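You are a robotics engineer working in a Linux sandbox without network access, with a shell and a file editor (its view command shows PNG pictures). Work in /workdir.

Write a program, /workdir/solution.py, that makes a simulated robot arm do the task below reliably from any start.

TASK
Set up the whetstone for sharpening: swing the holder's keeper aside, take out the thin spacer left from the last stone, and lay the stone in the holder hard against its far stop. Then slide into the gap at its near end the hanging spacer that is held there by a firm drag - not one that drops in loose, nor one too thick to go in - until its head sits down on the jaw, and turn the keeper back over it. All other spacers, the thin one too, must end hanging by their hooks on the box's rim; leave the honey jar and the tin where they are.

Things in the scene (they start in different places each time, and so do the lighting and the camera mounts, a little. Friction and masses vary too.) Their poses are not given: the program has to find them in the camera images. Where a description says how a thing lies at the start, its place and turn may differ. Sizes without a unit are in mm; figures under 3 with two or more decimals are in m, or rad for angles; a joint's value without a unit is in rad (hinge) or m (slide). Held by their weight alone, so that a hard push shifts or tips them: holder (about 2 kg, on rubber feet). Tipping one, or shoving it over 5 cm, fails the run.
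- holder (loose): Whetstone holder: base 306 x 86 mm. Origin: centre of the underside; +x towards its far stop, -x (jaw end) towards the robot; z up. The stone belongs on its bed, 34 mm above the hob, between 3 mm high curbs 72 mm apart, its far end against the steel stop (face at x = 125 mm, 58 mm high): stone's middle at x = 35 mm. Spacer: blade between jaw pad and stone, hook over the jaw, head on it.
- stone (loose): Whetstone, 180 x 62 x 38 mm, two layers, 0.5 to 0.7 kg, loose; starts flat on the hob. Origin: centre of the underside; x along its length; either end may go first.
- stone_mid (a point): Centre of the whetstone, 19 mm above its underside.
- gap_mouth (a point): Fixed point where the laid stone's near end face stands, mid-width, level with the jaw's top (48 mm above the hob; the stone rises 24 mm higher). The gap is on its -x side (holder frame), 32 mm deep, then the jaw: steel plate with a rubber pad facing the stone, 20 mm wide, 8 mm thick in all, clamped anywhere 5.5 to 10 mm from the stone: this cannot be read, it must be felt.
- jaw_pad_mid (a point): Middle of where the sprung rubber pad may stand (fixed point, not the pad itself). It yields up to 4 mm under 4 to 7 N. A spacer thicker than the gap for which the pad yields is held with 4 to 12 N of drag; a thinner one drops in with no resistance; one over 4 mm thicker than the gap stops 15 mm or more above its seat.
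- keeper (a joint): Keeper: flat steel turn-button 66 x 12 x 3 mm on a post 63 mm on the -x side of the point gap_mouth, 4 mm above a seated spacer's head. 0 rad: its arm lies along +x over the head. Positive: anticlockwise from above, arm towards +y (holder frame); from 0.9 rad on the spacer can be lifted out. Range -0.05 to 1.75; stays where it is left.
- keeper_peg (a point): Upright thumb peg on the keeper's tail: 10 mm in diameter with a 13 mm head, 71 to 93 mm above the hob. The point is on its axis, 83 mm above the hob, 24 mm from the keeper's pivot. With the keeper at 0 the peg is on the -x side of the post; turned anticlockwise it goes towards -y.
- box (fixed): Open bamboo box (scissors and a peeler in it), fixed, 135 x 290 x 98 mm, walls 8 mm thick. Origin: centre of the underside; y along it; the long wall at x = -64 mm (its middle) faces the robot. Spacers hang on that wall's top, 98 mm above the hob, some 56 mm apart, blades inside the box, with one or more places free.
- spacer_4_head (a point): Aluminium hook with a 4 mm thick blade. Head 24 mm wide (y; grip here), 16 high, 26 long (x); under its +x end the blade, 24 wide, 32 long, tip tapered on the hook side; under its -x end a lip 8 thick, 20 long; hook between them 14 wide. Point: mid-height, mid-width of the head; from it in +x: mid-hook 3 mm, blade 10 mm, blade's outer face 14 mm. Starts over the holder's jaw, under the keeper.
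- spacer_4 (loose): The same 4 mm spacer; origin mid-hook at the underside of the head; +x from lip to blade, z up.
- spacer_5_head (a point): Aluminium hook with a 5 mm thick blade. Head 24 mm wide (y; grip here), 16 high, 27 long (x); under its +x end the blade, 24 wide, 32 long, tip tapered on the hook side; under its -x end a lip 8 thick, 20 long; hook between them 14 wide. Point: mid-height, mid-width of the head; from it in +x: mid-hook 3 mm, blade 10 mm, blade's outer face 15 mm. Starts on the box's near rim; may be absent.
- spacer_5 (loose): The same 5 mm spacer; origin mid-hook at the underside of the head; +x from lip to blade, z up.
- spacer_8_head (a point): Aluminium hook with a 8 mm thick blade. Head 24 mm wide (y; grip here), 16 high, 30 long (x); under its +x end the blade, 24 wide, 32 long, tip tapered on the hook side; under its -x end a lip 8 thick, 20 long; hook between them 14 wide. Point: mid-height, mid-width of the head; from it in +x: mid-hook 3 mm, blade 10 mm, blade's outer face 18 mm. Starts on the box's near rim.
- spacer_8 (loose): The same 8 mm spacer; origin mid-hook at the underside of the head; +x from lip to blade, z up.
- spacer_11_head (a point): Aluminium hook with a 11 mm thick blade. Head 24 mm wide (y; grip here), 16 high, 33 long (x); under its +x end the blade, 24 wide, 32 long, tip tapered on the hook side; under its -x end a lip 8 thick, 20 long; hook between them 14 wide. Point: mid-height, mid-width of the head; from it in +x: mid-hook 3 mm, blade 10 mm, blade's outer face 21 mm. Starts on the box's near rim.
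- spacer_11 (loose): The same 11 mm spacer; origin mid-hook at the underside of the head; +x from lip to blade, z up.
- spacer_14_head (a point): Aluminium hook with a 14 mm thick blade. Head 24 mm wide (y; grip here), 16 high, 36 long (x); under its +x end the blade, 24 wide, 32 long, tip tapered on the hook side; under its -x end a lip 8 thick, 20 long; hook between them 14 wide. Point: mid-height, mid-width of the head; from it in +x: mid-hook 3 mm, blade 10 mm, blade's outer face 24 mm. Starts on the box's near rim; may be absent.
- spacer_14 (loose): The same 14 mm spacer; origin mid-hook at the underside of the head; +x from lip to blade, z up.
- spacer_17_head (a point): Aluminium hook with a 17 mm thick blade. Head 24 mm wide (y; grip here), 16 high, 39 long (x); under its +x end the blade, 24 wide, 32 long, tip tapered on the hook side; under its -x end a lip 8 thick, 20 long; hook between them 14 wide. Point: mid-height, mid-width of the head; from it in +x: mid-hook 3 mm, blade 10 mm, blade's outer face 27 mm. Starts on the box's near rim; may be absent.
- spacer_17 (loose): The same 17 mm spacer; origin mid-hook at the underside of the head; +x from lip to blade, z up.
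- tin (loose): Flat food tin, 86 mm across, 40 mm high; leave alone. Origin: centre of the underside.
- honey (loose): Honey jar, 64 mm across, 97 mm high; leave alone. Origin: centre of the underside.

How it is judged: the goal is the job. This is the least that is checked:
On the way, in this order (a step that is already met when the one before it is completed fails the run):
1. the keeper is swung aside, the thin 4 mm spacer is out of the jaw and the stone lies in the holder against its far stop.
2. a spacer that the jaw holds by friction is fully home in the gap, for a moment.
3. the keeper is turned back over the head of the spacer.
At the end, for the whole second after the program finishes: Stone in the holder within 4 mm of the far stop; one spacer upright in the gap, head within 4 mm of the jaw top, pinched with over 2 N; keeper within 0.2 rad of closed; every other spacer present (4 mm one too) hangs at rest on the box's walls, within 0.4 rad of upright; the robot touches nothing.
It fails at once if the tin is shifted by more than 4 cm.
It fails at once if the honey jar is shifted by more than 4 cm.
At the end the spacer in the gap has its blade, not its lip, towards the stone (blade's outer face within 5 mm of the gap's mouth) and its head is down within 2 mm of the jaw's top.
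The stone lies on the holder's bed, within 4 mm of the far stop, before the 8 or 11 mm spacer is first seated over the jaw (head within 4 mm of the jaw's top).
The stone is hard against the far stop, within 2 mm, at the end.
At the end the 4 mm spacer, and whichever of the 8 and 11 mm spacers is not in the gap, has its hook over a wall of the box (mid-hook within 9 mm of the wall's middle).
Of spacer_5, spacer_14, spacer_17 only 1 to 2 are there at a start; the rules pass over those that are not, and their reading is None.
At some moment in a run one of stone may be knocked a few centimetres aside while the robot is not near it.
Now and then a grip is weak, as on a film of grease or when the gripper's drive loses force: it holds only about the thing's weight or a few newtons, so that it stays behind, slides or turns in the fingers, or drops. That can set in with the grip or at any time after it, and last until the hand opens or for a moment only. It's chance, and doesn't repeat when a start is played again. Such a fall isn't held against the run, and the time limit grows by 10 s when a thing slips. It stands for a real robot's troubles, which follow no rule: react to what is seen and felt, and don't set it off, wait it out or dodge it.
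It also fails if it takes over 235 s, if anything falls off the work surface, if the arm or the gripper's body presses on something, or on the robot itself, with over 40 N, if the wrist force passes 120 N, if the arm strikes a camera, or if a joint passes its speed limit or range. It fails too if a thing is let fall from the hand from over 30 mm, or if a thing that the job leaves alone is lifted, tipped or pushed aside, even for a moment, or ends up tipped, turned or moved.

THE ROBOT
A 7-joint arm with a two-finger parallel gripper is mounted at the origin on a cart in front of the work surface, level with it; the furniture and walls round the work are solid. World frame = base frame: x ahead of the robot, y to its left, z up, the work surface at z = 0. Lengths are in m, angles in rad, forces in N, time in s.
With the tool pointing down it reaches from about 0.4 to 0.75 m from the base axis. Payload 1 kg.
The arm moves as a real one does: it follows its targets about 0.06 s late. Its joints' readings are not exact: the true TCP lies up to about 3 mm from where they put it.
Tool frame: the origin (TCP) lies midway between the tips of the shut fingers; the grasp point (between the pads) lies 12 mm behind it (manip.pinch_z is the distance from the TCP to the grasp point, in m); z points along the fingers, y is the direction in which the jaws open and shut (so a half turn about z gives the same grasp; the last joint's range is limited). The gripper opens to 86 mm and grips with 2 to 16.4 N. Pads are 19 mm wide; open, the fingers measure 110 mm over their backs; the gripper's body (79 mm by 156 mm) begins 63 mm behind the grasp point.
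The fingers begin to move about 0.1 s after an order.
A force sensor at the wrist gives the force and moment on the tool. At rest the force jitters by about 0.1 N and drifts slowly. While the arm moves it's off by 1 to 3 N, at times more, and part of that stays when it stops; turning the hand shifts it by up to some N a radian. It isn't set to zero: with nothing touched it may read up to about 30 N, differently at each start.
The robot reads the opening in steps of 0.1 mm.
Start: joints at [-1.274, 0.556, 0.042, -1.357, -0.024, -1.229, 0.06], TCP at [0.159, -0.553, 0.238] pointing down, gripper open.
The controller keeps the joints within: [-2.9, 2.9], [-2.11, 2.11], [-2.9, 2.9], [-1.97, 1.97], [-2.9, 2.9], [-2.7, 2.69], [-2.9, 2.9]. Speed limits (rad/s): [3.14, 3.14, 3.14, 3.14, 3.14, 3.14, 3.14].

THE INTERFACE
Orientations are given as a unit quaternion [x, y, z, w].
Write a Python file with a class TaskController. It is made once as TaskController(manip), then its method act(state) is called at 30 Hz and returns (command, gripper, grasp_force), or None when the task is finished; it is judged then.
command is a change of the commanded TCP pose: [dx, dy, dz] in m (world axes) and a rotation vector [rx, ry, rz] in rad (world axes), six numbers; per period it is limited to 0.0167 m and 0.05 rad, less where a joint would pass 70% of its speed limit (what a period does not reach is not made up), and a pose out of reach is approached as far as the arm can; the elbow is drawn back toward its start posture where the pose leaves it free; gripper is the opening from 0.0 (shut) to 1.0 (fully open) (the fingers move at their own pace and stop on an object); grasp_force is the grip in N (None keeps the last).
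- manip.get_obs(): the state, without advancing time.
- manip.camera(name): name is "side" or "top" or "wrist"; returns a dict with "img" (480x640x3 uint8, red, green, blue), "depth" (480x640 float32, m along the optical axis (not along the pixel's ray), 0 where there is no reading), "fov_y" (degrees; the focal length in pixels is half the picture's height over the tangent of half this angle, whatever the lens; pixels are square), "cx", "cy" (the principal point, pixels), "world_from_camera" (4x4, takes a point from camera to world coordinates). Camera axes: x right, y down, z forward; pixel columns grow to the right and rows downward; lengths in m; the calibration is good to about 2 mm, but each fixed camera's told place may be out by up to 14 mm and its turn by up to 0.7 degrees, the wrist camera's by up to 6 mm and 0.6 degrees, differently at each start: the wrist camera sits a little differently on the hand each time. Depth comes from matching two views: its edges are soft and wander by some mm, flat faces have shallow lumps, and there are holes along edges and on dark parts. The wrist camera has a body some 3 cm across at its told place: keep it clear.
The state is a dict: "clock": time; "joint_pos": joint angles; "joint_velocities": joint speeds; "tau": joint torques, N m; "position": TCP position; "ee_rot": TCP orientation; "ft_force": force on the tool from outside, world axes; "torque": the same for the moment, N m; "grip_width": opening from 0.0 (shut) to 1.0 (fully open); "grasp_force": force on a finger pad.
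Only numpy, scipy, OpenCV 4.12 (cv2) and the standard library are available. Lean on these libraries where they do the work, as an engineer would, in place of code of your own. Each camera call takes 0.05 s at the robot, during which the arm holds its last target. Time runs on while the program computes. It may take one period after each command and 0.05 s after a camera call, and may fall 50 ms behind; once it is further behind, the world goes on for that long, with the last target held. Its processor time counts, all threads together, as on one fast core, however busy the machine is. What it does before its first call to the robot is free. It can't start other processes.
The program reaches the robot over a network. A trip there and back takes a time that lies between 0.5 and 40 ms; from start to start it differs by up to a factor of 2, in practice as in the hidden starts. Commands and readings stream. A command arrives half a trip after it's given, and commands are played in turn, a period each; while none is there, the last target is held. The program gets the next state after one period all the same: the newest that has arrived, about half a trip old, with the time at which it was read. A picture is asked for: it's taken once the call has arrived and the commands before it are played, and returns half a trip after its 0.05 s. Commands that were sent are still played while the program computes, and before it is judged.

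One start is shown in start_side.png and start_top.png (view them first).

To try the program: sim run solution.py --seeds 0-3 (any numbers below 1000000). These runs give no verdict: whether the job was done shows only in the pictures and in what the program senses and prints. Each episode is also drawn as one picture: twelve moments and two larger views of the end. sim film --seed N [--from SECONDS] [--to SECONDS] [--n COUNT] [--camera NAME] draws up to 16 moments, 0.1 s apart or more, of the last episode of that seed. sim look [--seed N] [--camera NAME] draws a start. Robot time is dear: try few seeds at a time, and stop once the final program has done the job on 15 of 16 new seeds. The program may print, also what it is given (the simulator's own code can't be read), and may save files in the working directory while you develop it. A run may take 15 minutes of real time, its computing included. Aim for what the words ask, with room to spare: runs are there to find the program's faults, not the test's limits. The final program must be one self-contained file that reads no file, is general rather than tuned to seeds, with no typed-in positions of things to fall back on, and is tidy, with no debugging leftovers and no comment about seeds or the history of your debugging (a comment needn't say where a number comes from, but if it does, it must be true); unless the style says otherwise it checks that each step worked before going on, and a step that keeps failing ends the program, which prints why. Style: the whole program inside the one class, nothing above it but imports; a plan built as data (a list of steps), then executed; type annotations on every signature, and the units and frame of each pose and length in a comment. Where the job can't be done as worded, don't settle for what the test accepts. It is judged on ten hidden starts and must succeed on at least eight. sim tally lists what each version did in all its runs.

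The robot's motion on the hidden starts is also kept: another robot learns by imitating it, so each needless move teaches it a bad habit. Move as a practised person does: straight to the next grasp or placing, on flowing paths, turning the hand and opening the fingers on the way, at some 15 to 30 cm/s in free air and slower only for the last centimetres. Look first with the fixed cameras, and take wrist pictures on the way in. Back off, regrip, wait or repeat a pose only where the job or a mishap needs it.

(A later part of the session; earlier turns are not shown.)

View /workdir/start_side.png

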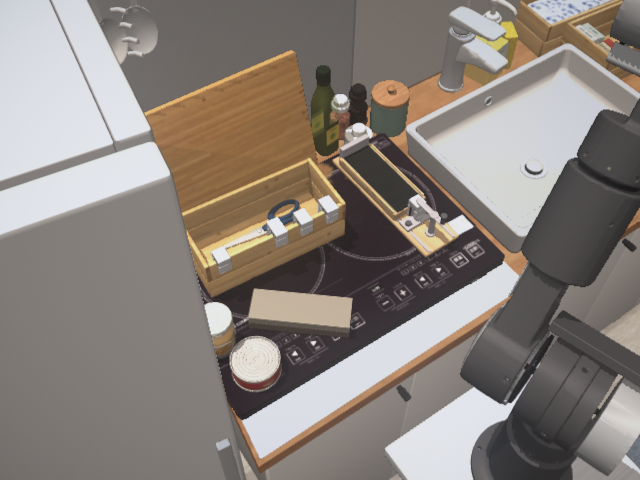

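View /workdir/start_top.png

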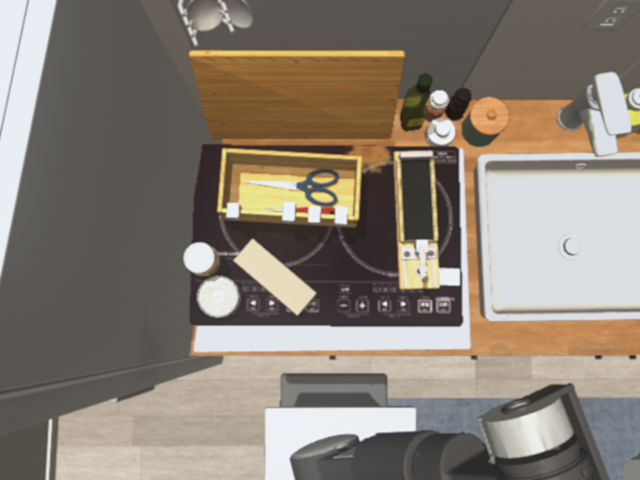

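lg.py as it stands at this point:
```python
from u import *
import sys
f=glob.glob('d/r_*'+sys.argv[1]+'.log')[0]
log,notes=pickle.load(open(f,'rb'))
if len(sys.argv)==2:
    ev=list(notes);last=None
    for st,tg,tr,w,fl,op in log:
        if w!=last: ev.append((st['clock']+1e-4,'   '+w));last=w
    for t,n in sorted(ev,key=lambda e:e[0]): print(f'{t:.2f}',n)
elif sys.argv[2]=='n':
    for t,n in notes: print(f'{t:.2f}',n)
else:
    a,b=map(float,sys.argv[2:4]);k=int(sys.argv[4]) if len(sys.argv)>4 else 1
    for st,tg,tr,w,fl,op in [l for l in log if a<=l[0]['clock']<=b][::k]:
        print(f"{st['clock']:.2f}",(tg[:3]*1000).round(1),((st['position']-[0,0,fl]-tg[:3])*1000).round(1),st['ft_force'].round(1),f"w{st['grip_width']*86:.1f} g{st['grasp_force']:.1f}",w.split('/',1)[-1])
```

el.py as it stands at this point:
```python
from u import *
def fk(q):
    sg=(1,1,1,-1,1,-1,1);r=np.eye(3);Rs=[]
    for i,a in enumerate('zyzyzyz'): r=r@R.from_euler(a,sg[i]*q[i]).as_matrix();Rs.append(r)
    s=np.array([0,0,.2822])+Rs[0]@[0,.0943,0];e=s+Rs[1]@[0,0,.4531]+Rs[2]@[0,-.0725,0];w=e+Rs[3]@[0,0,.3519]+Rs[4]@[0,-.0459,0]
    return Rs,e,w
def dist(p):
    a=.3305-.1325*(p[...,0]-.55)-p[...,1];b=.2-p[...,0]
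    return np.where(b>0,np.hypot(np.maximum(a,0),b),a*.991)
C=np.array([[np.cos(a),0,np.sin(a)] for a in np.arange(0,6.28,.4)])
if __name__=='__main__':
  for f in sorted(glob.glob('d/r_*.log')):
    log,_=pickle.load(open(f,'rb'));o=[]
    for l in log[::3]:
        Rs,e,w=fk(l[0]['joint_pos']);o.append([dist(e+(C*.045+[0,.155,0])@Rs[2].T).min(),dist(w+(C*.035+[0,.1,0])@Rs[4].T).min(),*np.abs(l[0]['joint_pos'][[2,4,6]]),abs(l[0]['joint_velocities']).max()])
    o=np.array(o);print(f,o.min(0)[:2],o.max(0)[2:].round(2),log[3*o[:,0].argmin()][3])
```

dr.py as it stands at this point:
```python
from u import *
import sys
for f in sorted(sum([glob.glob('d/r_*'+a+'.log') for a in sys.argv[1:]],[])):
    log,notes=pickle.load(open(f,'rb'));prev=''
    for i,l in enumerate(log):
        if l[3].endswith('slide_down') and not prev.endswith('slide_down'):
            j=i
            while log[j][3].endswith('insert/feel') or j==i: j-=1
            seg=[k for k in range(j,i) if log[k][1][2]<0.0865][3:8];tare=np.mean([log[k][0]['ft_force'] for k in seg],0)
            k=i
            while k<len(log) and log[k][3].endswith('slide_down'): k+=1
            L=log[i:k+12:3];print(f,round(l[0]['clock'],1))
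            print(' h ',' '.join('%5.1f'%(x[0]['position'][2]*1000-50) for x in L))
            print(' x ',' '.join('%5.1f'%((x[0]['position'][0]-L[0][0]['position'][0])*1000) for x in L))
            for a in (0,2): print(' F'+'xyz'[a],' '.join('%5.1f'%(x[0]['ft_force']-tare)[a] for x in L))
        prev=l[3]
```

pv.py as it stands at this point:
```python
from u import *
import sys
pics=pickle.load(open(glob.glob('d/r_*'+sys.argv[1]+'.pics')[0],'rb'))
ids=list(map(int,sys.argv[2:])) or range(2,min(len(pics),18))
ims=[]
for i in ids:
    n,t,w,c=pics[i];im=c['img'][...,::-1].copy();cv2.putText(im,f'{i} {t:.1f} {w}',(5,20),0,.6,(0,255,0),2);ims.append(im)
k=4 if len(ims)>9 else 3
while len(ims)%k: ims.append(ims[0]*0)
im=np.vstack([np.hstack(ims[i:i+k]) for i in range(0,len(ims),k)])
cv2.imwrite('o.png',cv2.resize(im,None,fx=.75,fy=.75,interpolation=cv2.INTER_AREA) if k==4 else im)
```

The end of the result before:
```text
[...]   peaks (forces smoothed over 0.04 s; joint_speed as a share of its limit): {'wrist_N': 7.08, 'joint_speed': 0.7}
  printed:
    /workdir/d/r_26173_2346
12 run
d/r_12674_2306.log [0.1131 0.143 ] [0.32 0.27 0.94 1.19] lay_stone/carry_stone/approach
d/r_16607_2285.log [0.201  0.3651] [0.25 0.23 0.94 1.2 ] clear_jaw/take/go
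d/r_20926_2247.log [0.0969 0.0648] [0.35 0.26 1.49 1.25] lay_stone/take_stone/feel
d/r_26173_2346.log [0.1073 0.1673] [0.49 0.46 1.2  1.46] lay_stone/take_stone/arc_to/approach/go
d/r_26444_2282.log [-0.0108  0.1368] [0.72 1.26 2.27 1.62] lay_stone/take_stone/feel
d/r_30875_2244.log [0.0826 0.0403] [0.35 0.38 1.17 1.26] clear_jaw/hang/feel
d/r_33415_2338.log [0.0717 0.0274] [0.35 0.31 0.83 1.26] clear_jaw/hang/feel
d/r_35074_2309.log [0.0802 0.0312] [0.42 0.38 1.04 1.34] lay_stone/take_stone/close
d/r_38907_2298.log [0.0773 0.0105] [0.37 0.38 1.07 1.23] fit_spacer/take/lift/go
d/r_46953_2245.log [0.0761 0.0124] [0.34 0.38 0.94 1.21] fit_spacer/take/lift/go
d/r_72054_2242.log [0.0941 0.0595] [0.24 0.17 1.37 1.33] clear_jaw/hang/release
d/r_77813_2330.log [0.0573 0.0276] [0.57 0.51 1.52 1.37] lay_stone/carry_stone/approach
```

```bash
cd /workdir; python3 lg.py 2245 n | grep -E "stone|jaw"|head -20; echo; python3 lg.py 2330 n | tail -22; echo; python3 lg.py 2285 n | tail -4;  python3 - <<'E'
from el import *
for i in(2282,2346):
    log,notes=pickle.load(open(glob.glob(f'd/r_*{i}.log')[0],'rb'));print([n for n in notes if 'stone' in n[1]])
    for l in log[-100::8]:
        Rs,e,w=fk(l[0]['joint_pos']);print(round(l[0]['clock'],1),l[1],l[0]['joint_pos'].round(2),e,dist(e+(C*.045+[0,.155,0])@Rs[2].T).min().round(3),l[3][-25:])
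E
python3 dr.py 2245 2298 2306 2338 2247 2>/dev/null; python3 pv.py 2330 12 13 14 15 16 17 18 19 20; cp o.png o2.png; python3 pv.py 2285 1 5 6
```

View /workdir/o2.png

View /workdir/o.png

View /workdir/pics/film_46_19.png

```text
6.22 _see_spacer jaw [-0.0662 -0.0012  0.0485  0.0274  0.      0.    ] [4.0187]
11.96 _see_stone [ 4.257e-01  2.940e-02  3.000e-04 -9.150e-01 -1.000e-04 -1.300e-03] fridge [ 0.0064  0.4002  0.     -0.1251  0.      0.    ]
14.07 _see_held_stone [ 0.0001  0.0001 -0.0128 -0.0011 -0.0008 -0.0002]
15.73 _see_held_stone [ 0.0002 -0.     -0.0128 -0.0007 -0.0011 -0.0022]
19.00 _check_stone [ 0.564  -0.1685  0.0345 -0.125   0.0012 -0.0022] [ 0.0343 -0.0007  0.0345  0.0025  0.0012 -0.0022] stop 0.0002 short 0.0009
24.23 _check_stone [ 0.5646 -0.1687  0.0348 -0.1058  0.001  -0.0013] [ 0.035  -0.0004  0.0348  0.0216  0.001  -0.0013] stop None short None
34.99 _check_stone [ 5.627e-01 -1.619e-01  3.480e-02 -8.190e-02 -5.000e-04 -2.300e-03] [ 0.0322  0.0057  0.0348  0.0455 -0.0005 -0.0023] stop None short None
40.33 _see_stone [ 0.5621 -0.1663  0.0345 -0.1266  0.001   0.0021] fridge [ 0.0064  0.4002  0.     -0.1251  0.      0.    ]
44.36 _check_stone [ 0.5639 -0.1675  0.0345 -0.119   0.0009 -0.0018] [ 0.0342  0.0003  0.0345  0.0084  0.0009 -0.0018] stop 0.0002 short 0.001
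49.17 _check_stone [ 0.5638 -0.1701  0.0348 -0.1236  0.0014 -0.0028] [ 0.0342 -0.0059  0.0348 -0.0262  0.0014 -0.0028] stop None short None
60.55 _check_stone [ 0.5644 -0.1686  0.0348 -0.1113 -0.0006  0.0025] [ 0.0346  0.0003  0.0348  0.0201 -0.0006  0.0025] stop None short None
71.37 _check_stone [ 5.640e-01 -1.699e-01  3.490e-02 -1.211e-01  2.000e-04  9.000e-04] [ 0.0343 -0.0051  0.0349 -0.0193  0.0002  0.0009] stop None short None
82.94 _check_stone [ 5.641e-01 -1.688e-01  3.490e-02 -1.257e-01 -4.000e-04  2.200e-03] [ 0.0343  0.0003  0.0349  0.0065 -0.0004  0.0022] stop None short None
94.06 _check_stone [ 0.5637 -0.1656  0.0347 -0.1176  0.0006  0.0035] [0.0335 0.0035 0.0347 0.0146 0.0006 0.0035] stop None short None
99.38 _see_stone [ 5.638e-01 -1.700e-01  3.450e-02 -1.281e-01 -1.000e-04 -3.000e-04] fridge [ 0.0064  0.4002  0.     -0.1251  0.      0.    ]

21.83 _see_box [0.6416 0.0842 0.     0.0317 0.     0.    ] 0.0002
21.83 _see_spacer rim [-0.0651 -0.1097  0.0979  0.      0.      0.    ] [8.1402]
21.83 _see_spacer rim [-0.0652 -0.0612  0.0975  0.      0.      0.    ] [17.3231]
21.83 _see_spacer rim [-0.065  -0.0009  0.0975  0.      0.      0.    ] [11.158  11.2863]
22.28 _see_box [0.6416 0.0844 0.     0.0308 0.     0.    ] 0.0001
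22.28 _see_spacer rim [-0.0651 -0.1094  0.0978  0.0009  0.      0.    ] [8.1402 8.1076]
23.73 _grasped [-0.0013  0.     -0.0022  0.      0.      0.    ] 0.024
25.10 _see_held_spacer [-0.001   0.     -0.0023  0.      0.      0.    ]
25.10 _see_holder [ 0.5469 -0.1854  0.     -0.0387  0.      0.    ] 0.0001
25.10 _check_stone [ 0.5787 -0.1912  0.0343 -0.0388  0.      0.0006] [ 0.032  -0.0045  0.0343 -0.      0.      0.0006] stop None short None
26.42 _see_box [0.6416 0.0844 0.     0.0282 0.     0.    ] 0.0001
26.42 _see_spacer rim [-0.0648 -0.061   0.0977 -0.      0.      0.    ] [17.3231 17.1626]
26.42 _see_spacer rim [-0.0649 -0.0012  0.0976 -0.      0.      0.    ] [11.158  11.2863 11.1387]
26.42 _see_held_spacer [-0.0009  0.     -0.0023  0.      0.      0.    ]
29.30 _see_stone [ 5.789e-01 -1.919e-01  3.420e-02 -4.030e-02  1.400e-03  4.000e-04] fridge [ 0.0047  0.4108  0.     -0.145   0.      0.    ]
30.85 _grasped [ 0.0007  0.     -0.0125  0.      0.      0.    ] 0.0622
35.08 _see_stone [ 0.6052 -0.1837  0.     -0.0362  0.      0.    ] fridge [ 0.0047  0.4108  0.     -0.145   0.      0.    ]
35.46 _see_stone [ 0.5858 -0.1848  0.0254 -0.0469  0.0565 -0.0035] fridge [ 0.0047  0.4108  0.     -0.145   0.      0.    ]
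37.03 _grasped [-0.      0.     -0.0119  0.      0.      0.    ] 0.0623
37.47 _see_held_stone [-0.0038 -0.     -0.0033  0.0121 -0.0578 -0.0038]
39.17 _see_stone [ 0.5798 -0.1878  0.     -0.0338  0.      0.    ] fridge [ 0.0047  0.4108  0.     -0.145   0.      0.    ]
39.52 _see_stone [ 0.5798 -0.1878  0.     -0.0338  0.      0.    ] fridge [ 0.0047  0.4108  0.     -0.145   0.      0.    ]

8.97 _see_box [ 0.6044 -0.0357  0.     -0.      0.      0.    ] -0.0017
9.86 _see_box [ 0.6044 -0.0357  0.     -0.      0.      0.    ] -0.0017
10.80 _see_box [ 0.6044 -0.0357  0.     -0.      0.      0.    ] -0.0017
11.74 _see_box [ 0.6044 -0.0357  0.     -0.      0.      0.    ] -0.0017
[(12.5833, '_see_stone [ 4.5140e-01  3.4100e-02  1.0000e-04  1.3164e+00  1.0000e-03 -1.6000e-03] fridge [-0.0014  0.4065  0.     -0.1362  0.      0.    ]')]
11.1 [ 0.5291  0.0877  0.1015 -0.0774  0.      0.    ] [ 0.3   0.69 -0.15 -1.61  0.12 -0.86  0.19] [0.2613 0.105  0.638 ] 0.1 clear_jaw/hang/go
11.4 [ 0.5268  0.0861  0.1395 -0.0448  0.      0.    ] [ 0.3   0.66 -0.14 -1.6   0.11 -0.9   0.2 ] [0.2509 0.1003 0.6467] 0.106 tone/take_stone/arc_to/go
11.7 [0.5069 0.0722 0.1505 0.2345 0.     0.    ] [ 0.26  0.58 -0.1  -1.62  0.07 -0.94  0.04] [0.2281 0.0839 0.6653] 0.125 tone/take_stone/arc_to/go
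11.9 [0.4843 0.0564 0.1548 0.5534 0.     0.    ] [ 0.2   0.51 -0.03 -1.72  0.02 -0.91 -0.27] [0.2121 0.0646 0.678 ] 0.147 tone/take_stone/arc_to/go
12.2 [0.4615 0.0405 0.1591 0.8734 0.     0.    ] [ 0.13  0.45  0.02 -1.8  -0.01 -0.89 -0.58] [0.1946 0.0479 0.6891] 0.165 _stone/arc_to/approach/go
12.4 [0.4389 0.0247 0.1637 1.1916 0.     0.    ] [ 0.07  0.39  0.06 -1.88 -0.03 -0.87 -0.91] [0.1759 0.0347 0.6989] 0.181 ake_stone/arc_to/approach
12.8 [ 0.4334  0.0213  0.1608  1.2825  0.0001 -0.0184] [ 0.05  0.36  0.06 -1.92 -0.03 -0.85 -1.15] [0.1636 0.0307 0.7042] 0.189 lay_stone/take_stone/go
13.1 [ 0.4381  0.0269  0.1385  1.2956  0.0004 -0.1164] [ 0.21  0.39 -0.11 -1.95  0.02 -0.72 -1.19] [0.157  0.0567 0.7041] 0.164 lay_stone/take_stone/go
13.3 [ 0.443   0.0328  0.1149  1.3094  0.0008 -0.2198] [ 0.5   0.51 -0.43 -1.96  0.27 -0.55 -1.39] [0.1586 0.1179 0.692 ] 0.104 lay_stone/take_stone/go
13.6 [ 0.4455  0.0357  0.0868  1.3164  0.001  -0.2716] [ 0.67  0.66 -0.65 -1.96  0.68 -0.46 -1.74] [0.1689 0.181  0.6661] 0.043 lay_stone/take_stone/go
13.9 [ 0.4455  0.0357  0.0548  1.3164  0.001  -0.2716] [ 0.67  0.77 -0.69 -1.96  0.93 -0.44 -1.97] [0.1951 0.2053 0.641 ] 0.014 lay_stone/take_stone/feel
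14.1 [ 0.4455  0.0356  0.0314  1.3164  0.001  -0.2716] [ 0.66  0.84 -0.71 -1.96  1.12 -0.44 -2.14] [0.219  0.2192 0.6185] -0.001 lay_stone/take_stone/feel
14.4 [ 0.4456  0.0356  0.0182  1.3164  0.001  -0.2716] [ 0.65  0.9  -0.72 -1.96  1.26 -0.44 -2.27] [0.2356 0.2283 0.6008] -0.01 lay_stone/take_stone/feel
[]
9.0 [ 0.5091 -0.0503  0.172  -0.0207  0.      0.    ] [ 0.13  0.58 -0.37 -1.61  0.24 -0.99 -0.27] [0.2211 0.0554 0.6755] 0.155 clear_jaw/hang/arc_to/go
9.3 [0.5471 0.0118 0.1753 0.0167 0.     0.    ] [ 0.2   0.62 -0.31 -1.52  0.2  -1.03 -0.15] [0.2346 0.0743 0.6641] 0.135 w/hang/arc_to/approach/go
9.6 [0.5711 0.0503 0.1784 0.0387 0.     0.    ] [ 0.26  0.67 -0.24 -1.39  0.16 -1.1  -0.04] [0.2519 0.0922 0.6486] 0.114 clear_jaw/hang/go
9.9 [0.5794 0.0501 0.1481 0.0161 0.     0.    ] [ 0.25  0.7  -0.21 -1.38  0.15 -1.08 -0.01] [0.2652 0.0927 0.6388] 0.112 clear_jaw/hang/feel
10.2 [0.5798 0.0501 0.129  0.015  0.     0.    ] [ 0.23  0.74 -0.18 -1.4   0.14 -1.02  0.  ] [0.2808 0.0904 0.6271] 0.112 clear_jaw/hang/feel
10.4 [0.5798 0.0501 0.1153 0.015  0.     0.    ] [ 0.22  0.74 -0.16 -1.42  0.13 -0.99  0.01] [0.2853 0.0878 0.624 ] 0.114 clear_jaw/hang/feel
10.7 [0.5798 0.0501 0.1023 0.015  0.     0.    ] [ 0.21  0.76 -0.15 -1.44  0.12 -0.95  0.02] [0.2914 0.0859 0.6193] 0.115 clear_jaw/hang/feel
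11.0 [0.5798 0.0501 0.0998 0.015  0.     0.    ] [ 0.2   0.76 -0.13 -1.45  0.11 -0.94  0.03] [0.2949 0.0837 0.6168] 0.117 clear_jaw/hang/release
11.2 [0.5798 0.0501 0.1061 0.015  0.     0.    ] [ 0.19  0.76 -0.12 -1.46  0.1  -0.93  0.04] [0.2961 0.0812 0.6162] 0.119 clear_jaw/hang/go
11.5 [ 0.5672  0.0517  0.1454 -0.0629  0.      0.    ] [ 0.19  0.71 -0.11 -1.44  0.09 -0.99  0.06] [0.2798 0.0771 0.631 ] 0.126 tone/take_stone/arc_to/go
11.8 [ 0.5205  0.0578  0.1526 -0.3541  0.      0.    ] [ 0.25  0.64 -0.17 -1.53  0.12 -0.98  0.28] [0.2461 0.0873 0.6534] 0.12 tone/take_stone/arc_to/go
12.0 [ 0.471   0.0642  0.1577 -0.662   0.      0.    ] [ 0.35  0.57 -0.26 -1.66  0.17 -0.93  0.56] [0.2075 0.1016 0.6732] 0.111 _stone/arc_to/approach/go
12.3 [ 0.421   0.0708  0.1634 -0.974   0.      0.    ] [ 0.47  0.51 -0.36 -1.77  0.22 -0.9   0.86] [0.1663 0.1131 0.6899] 0.107 ake_stone/arc_to/approach
d/r_12674_2306.log 24.7
 h   32.5  32.4  31.9  29.8  28.1  27.2  24.7  21.2  17.9  15.2  13.6  10.1   6.9   3.7   0.9  -1.3  -1.4  -1.4  -4.0  -2.7
 x    0.0   0.1   0.4   0.2  -0.1  -0.1  -0.2  -0.1  -0.4   0.1   0.2   0.1   0.1   0.2   0.2   0.2   0.2   0.2  -3.3  -1.4
 Fx  -2.4  -3.6  -4.6  -2.8  -2.0  -1.4  -1.3   0.4   0.7   1.1   0.3   1.7   2.0   2.4   2.4   2.0   0.3   0.5  -0.5   1.7
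 Fz   1.8   1.5   3.4   2.2   1.4   1.7   0.8   0.6   0.4   2.7   6.8   4.3   4.1   4.2   4.2   6.3  12.7   4.9  -0.1   1.1
d/r_20926_2247.log 26.0
 h   36.6  36.5  35.8  34.0  32.0  31.0  28.7  25.2  21.8  19.3  16.9  15.0  11.2   8.2   5.1   2.7   1.0   0.9   0.9   0.9   3.9
 x    0.0   0.1  -0.0  -0.3  -0.5  -0.7  -0.7  -0.9  -2.0  -1.3  -0.7  -0.6  -0.6  -0.6  -0.5  -0.5  -0.4  -0.4  -0.4  -0.4  -0.3
 Fx  -2.7  -3.9  -5.5  -4.2  -3.1  -2.0  -0.9   0.2  -0.0   0.6   1.3   1.1   2.5   2.5   2.7   2.5   1.8  -0.4  -0.3   0.8   3.7
 Fz   1.3   0.9   2.3   2.4   1.5   1.4   0.3   0.1   0.2   1.1   2.3   6.6   3.8   3.2   2.9   3.4   3.6  11.2  11.4   4.5  -3.3
d/r_20926_2247.log 36.5
 h   37.1  37.0  36.6  34.8  33.1  31.6  28.6  26.0  24.3  22.0  19.6  17.1  14.5  10.7   8.0   5.5   3.7   2.5   1.5   1.2   1.2   0.1   0.0   0.9
 x    0.0   0.0   0.1  -0.2  -0.4  -0.5  -0.6  -0.5  -0.4  -0.4  -0.4  -0.4  -0.4  -0.3  -0.3  -0.2  -0.2  -0.2  -0.2  -0.2  -0.2  -2.7  -4.0  -5.6
 Fx  -2.1  -2.8  -5.0  -3.9  -3.4  -2.0  -0.8  -1.2  -1.5  -1.1  -1.2  -1.4  -0.9  -0.1   0.3  -0.3  -0.3   0.1  -0.5  -1.1  -1.1  -0.3  -0.1  -0.8
 Fz   0.3   0.1   2.8   1.7   1.7   1.3   0.3   6.9   9.3  10.0  11.4  12.0  11.7   7.4   7.9   7.3   8.0   7.8   7.9  12.4  13.8   0.8   0.4  -0.4
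d/r_33415_2338.log 26.0
 h   34.6  34.6  34.2  32.1  30.2  29.1  26.7  23.5  20.2  17.6  15.2  12.9   9.5   6.1   3.1   0.8   0.4   0.3  -1.8  -1.1
 x    0.0   0.1   0.0  -0.2  -0.4  -0.6  -0.6  -0.6  -1.7  -1.1  -0.5  -0.5  -0.5  -0.4  -0.3  -0.3  -0.3  -0.2  -2.4  -0.8
 Fx   nan   nan   nan   nan   nan   nan   nan   nan   nan   nan   nan   nan   nan   nan   nan   nan   nan   nan   nan   nan
 Fz   nan   nan   nan   nan   nan   nan   nan   nan   nan   nan   nan   nan   nan   nan   nan   nan   nan   nan   nan   nan
d/r_38907_2298.log 30.3
 h   38.6  38.7  38.4  36.5  34.9  33.3  30.2  26.9  23.8  21.0  18.6  16.5  12.8   9.8   7.0   4.9   3.7   3.5   2.6   2.1   1.9
 x    0.0   0.2   0.3   0.1  -0.2  -0.3  -0.5  -0.6  -1.4  -1.2  -0.8  -0.7  -0.7  -0.7  -0.7  -0.8  -0.8  -0.7  -1.5  -2.7  -3.2
 Fx   nan   nan   nan   nan   nan   nan   nan   nan   nan   nan   nan   nan   nan   nan   nan   nan   nan   nan   nan   nan   nan
 Fz   nan   nan   nan   nan   nan   nan   nan   nan   nan   nan   nan   nan   nan   nan   nan   nan   nan   nan   nan   nan   nan
d/r_46953_2245.log 25.6
 h   34.9  34.9  34.7  33.1  31.4  28.7  25.8  22.9  19.6  16.8  14.4  11.6   8.8   5.8   3.0   1.1   0.9   0.8   0.8   3.0
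 x    0.0   0.1   0.2  -0.1  -0.3  -0.5  -0.6  -1.0  -2.4  -2.6  -2.2  -2.2  -2.2  -2.1  -1.9  -1.9  -1.8  -1.8  -1.8  -2.0
 Fx   nan   nan   nan   nan   nan   nan   nan   nan   nan   nan   nan   nan   nan   nan   nan   nan   nan   nan   nan   nan
 Fz   nan   nan   nan   nan   nan   nan   nan   nan   nan   nan   nan   nan   nan   nan   nan   nan   nan   nan   nan   nan
d/r_46953_2245.log 50.6
 h   34.0  33.9  33.5  31.7  29.9  27.8  24.6  21.4  18.8  15.3  14.3  10.7   7.7   4.5   1.8  -0.3  -0.6  -0.6  -0.5   3.2
 x    0.0   0.1   0.1  -0.1  -0.3  -0.5  -0.5  -0.7  -0.4  -0.4  -0.5  -0.5  -0.4  -0.4  -0.4  -0.4  -0.4  -0.4  -0.4  -0.2
 Fx  -1.9  -3.0  -5.6  -4.4  -2.9  -1.9  -1.5   0.4   1.2   1.2   1.1   2.5   3.0   3.8   3.9   4.0   0.5   0.1   0.8   2.4
 Fz   1.0   0.7   2.9   2.6   1.6   0.9   0.6  -0.1   3.3   4.9   6.6   3.7   3.6   2.9   3.0   3.0  11.5  11.1   2.5  -4.5
d/r_46953_2245.log 62.0
 h   34.2  33.8  33.3  31.2  29.5  28.0  24.8  21.6  18.4  15.5  12.8  10.1   7.4   4.6   2.0   0.2  -0.1  -0.2  -0.2   1.7
 x    0.0   0.1   0.2  -0.1  -0.2  -0.3  -0.3  -0.4  -1.4  -2.1  -1.9  -2.0  -2.0  -2.0  -1.8  -1.7  -1.7  -1.7  -1.7  -1.8
 Fx  -2.5  -4.0  -5.9  -4.3  -3.2  -2.2  -0.7   0.4   0.3   0.0   0.4   0.9   1.2   1.5   1.8   0.9  -0.5  -0.9  -0.3   2.7
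 Fz   1.1   0.7   2.8   2.0   1.3   1.4   0.3  -0.6  -0.3  -0.2   0.4   0.3   0.6   0.2   0.2   0.4   7.0   8.7   7.4  -3.0
d/r_46953_2245.log 72.9
 h   34.2  33.9  33.4  31.7  30.0  27.8  24.7  21.6  19.0  17.1  14.2  11.1   8.0   5.0   2.4   0.4  -0.5  -0.6  -0.5   1.2
 x    0.0   0.0   0.1  -0.2  -0.4  -0.5  -0.5  -0.6  -0.5  -0.4  -0.4  -0.4  -0.4  -0.5  -0.5  -0.5  -0.5  -0.5  -0.5  -0.6
 Fx  -2.2  -2.9  -4.6  -3.8  -2.7  -1.8  -0.5   0.0   0.6   1.0   1.4   1.3   2.5   2.7   2.9   3.1   1.5   0.9   1.8   5.6
 Fz   1.8   0.7   3.3   2.4   2.1   1.8   0.7   0.0   3.3   7.0   6.9   5.1   4.2   3.9   4.1   3.9   9.7  10.8   8.5  -3.2
d/r_46953_2245.log 84.4
 h   34.8  34.4  34.2  32.6  30.9  27.9  24.9  21.9  18.8  15.8  13.2  10.4   7.5   4.6   2.3   0.6   0.1  -0.0  -0.0   0.6   7.7
 x    0.0   0.1   0.2   0.0  -0.2  -0.3  -0.3  -0.4  -1.4  -2.4  -1.8  -1.7  -1.7  -1.7  -1.7  -1.7  -1.6  -1.6  -1.6  -1.8  -1.8
 Fx  -2.3  -2.7  -5.3  -5.0  -3.5  -2.1  -0.7  -0.5   0.2   0.1   0.8   0.8   0.9   1.2   1.4   0.9  -0.4  -1.2  -1.4   1.7   3.1
 Fz   1.4   0.3   3.1   2.4   1.6   0.6   0.6   0.3  -0.8   0.6   0.3  -0.0   0.4   0.5   0.4   0.1   5.1   8.5   8.7  -2.0  -1.9
Traceback (most recent call last):
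  File "/workdir/pv.py", line 7, in <module>
    n,t,w,c=pics[i];im=c['img'][...,::-1].copy();cv2.putText(im,f'{i} {t:.1f} {w}',(5,20),0,.6,(0,255,0),2);ims.append(im)
            ~~~~^^^
IndexError: list index out of range
```

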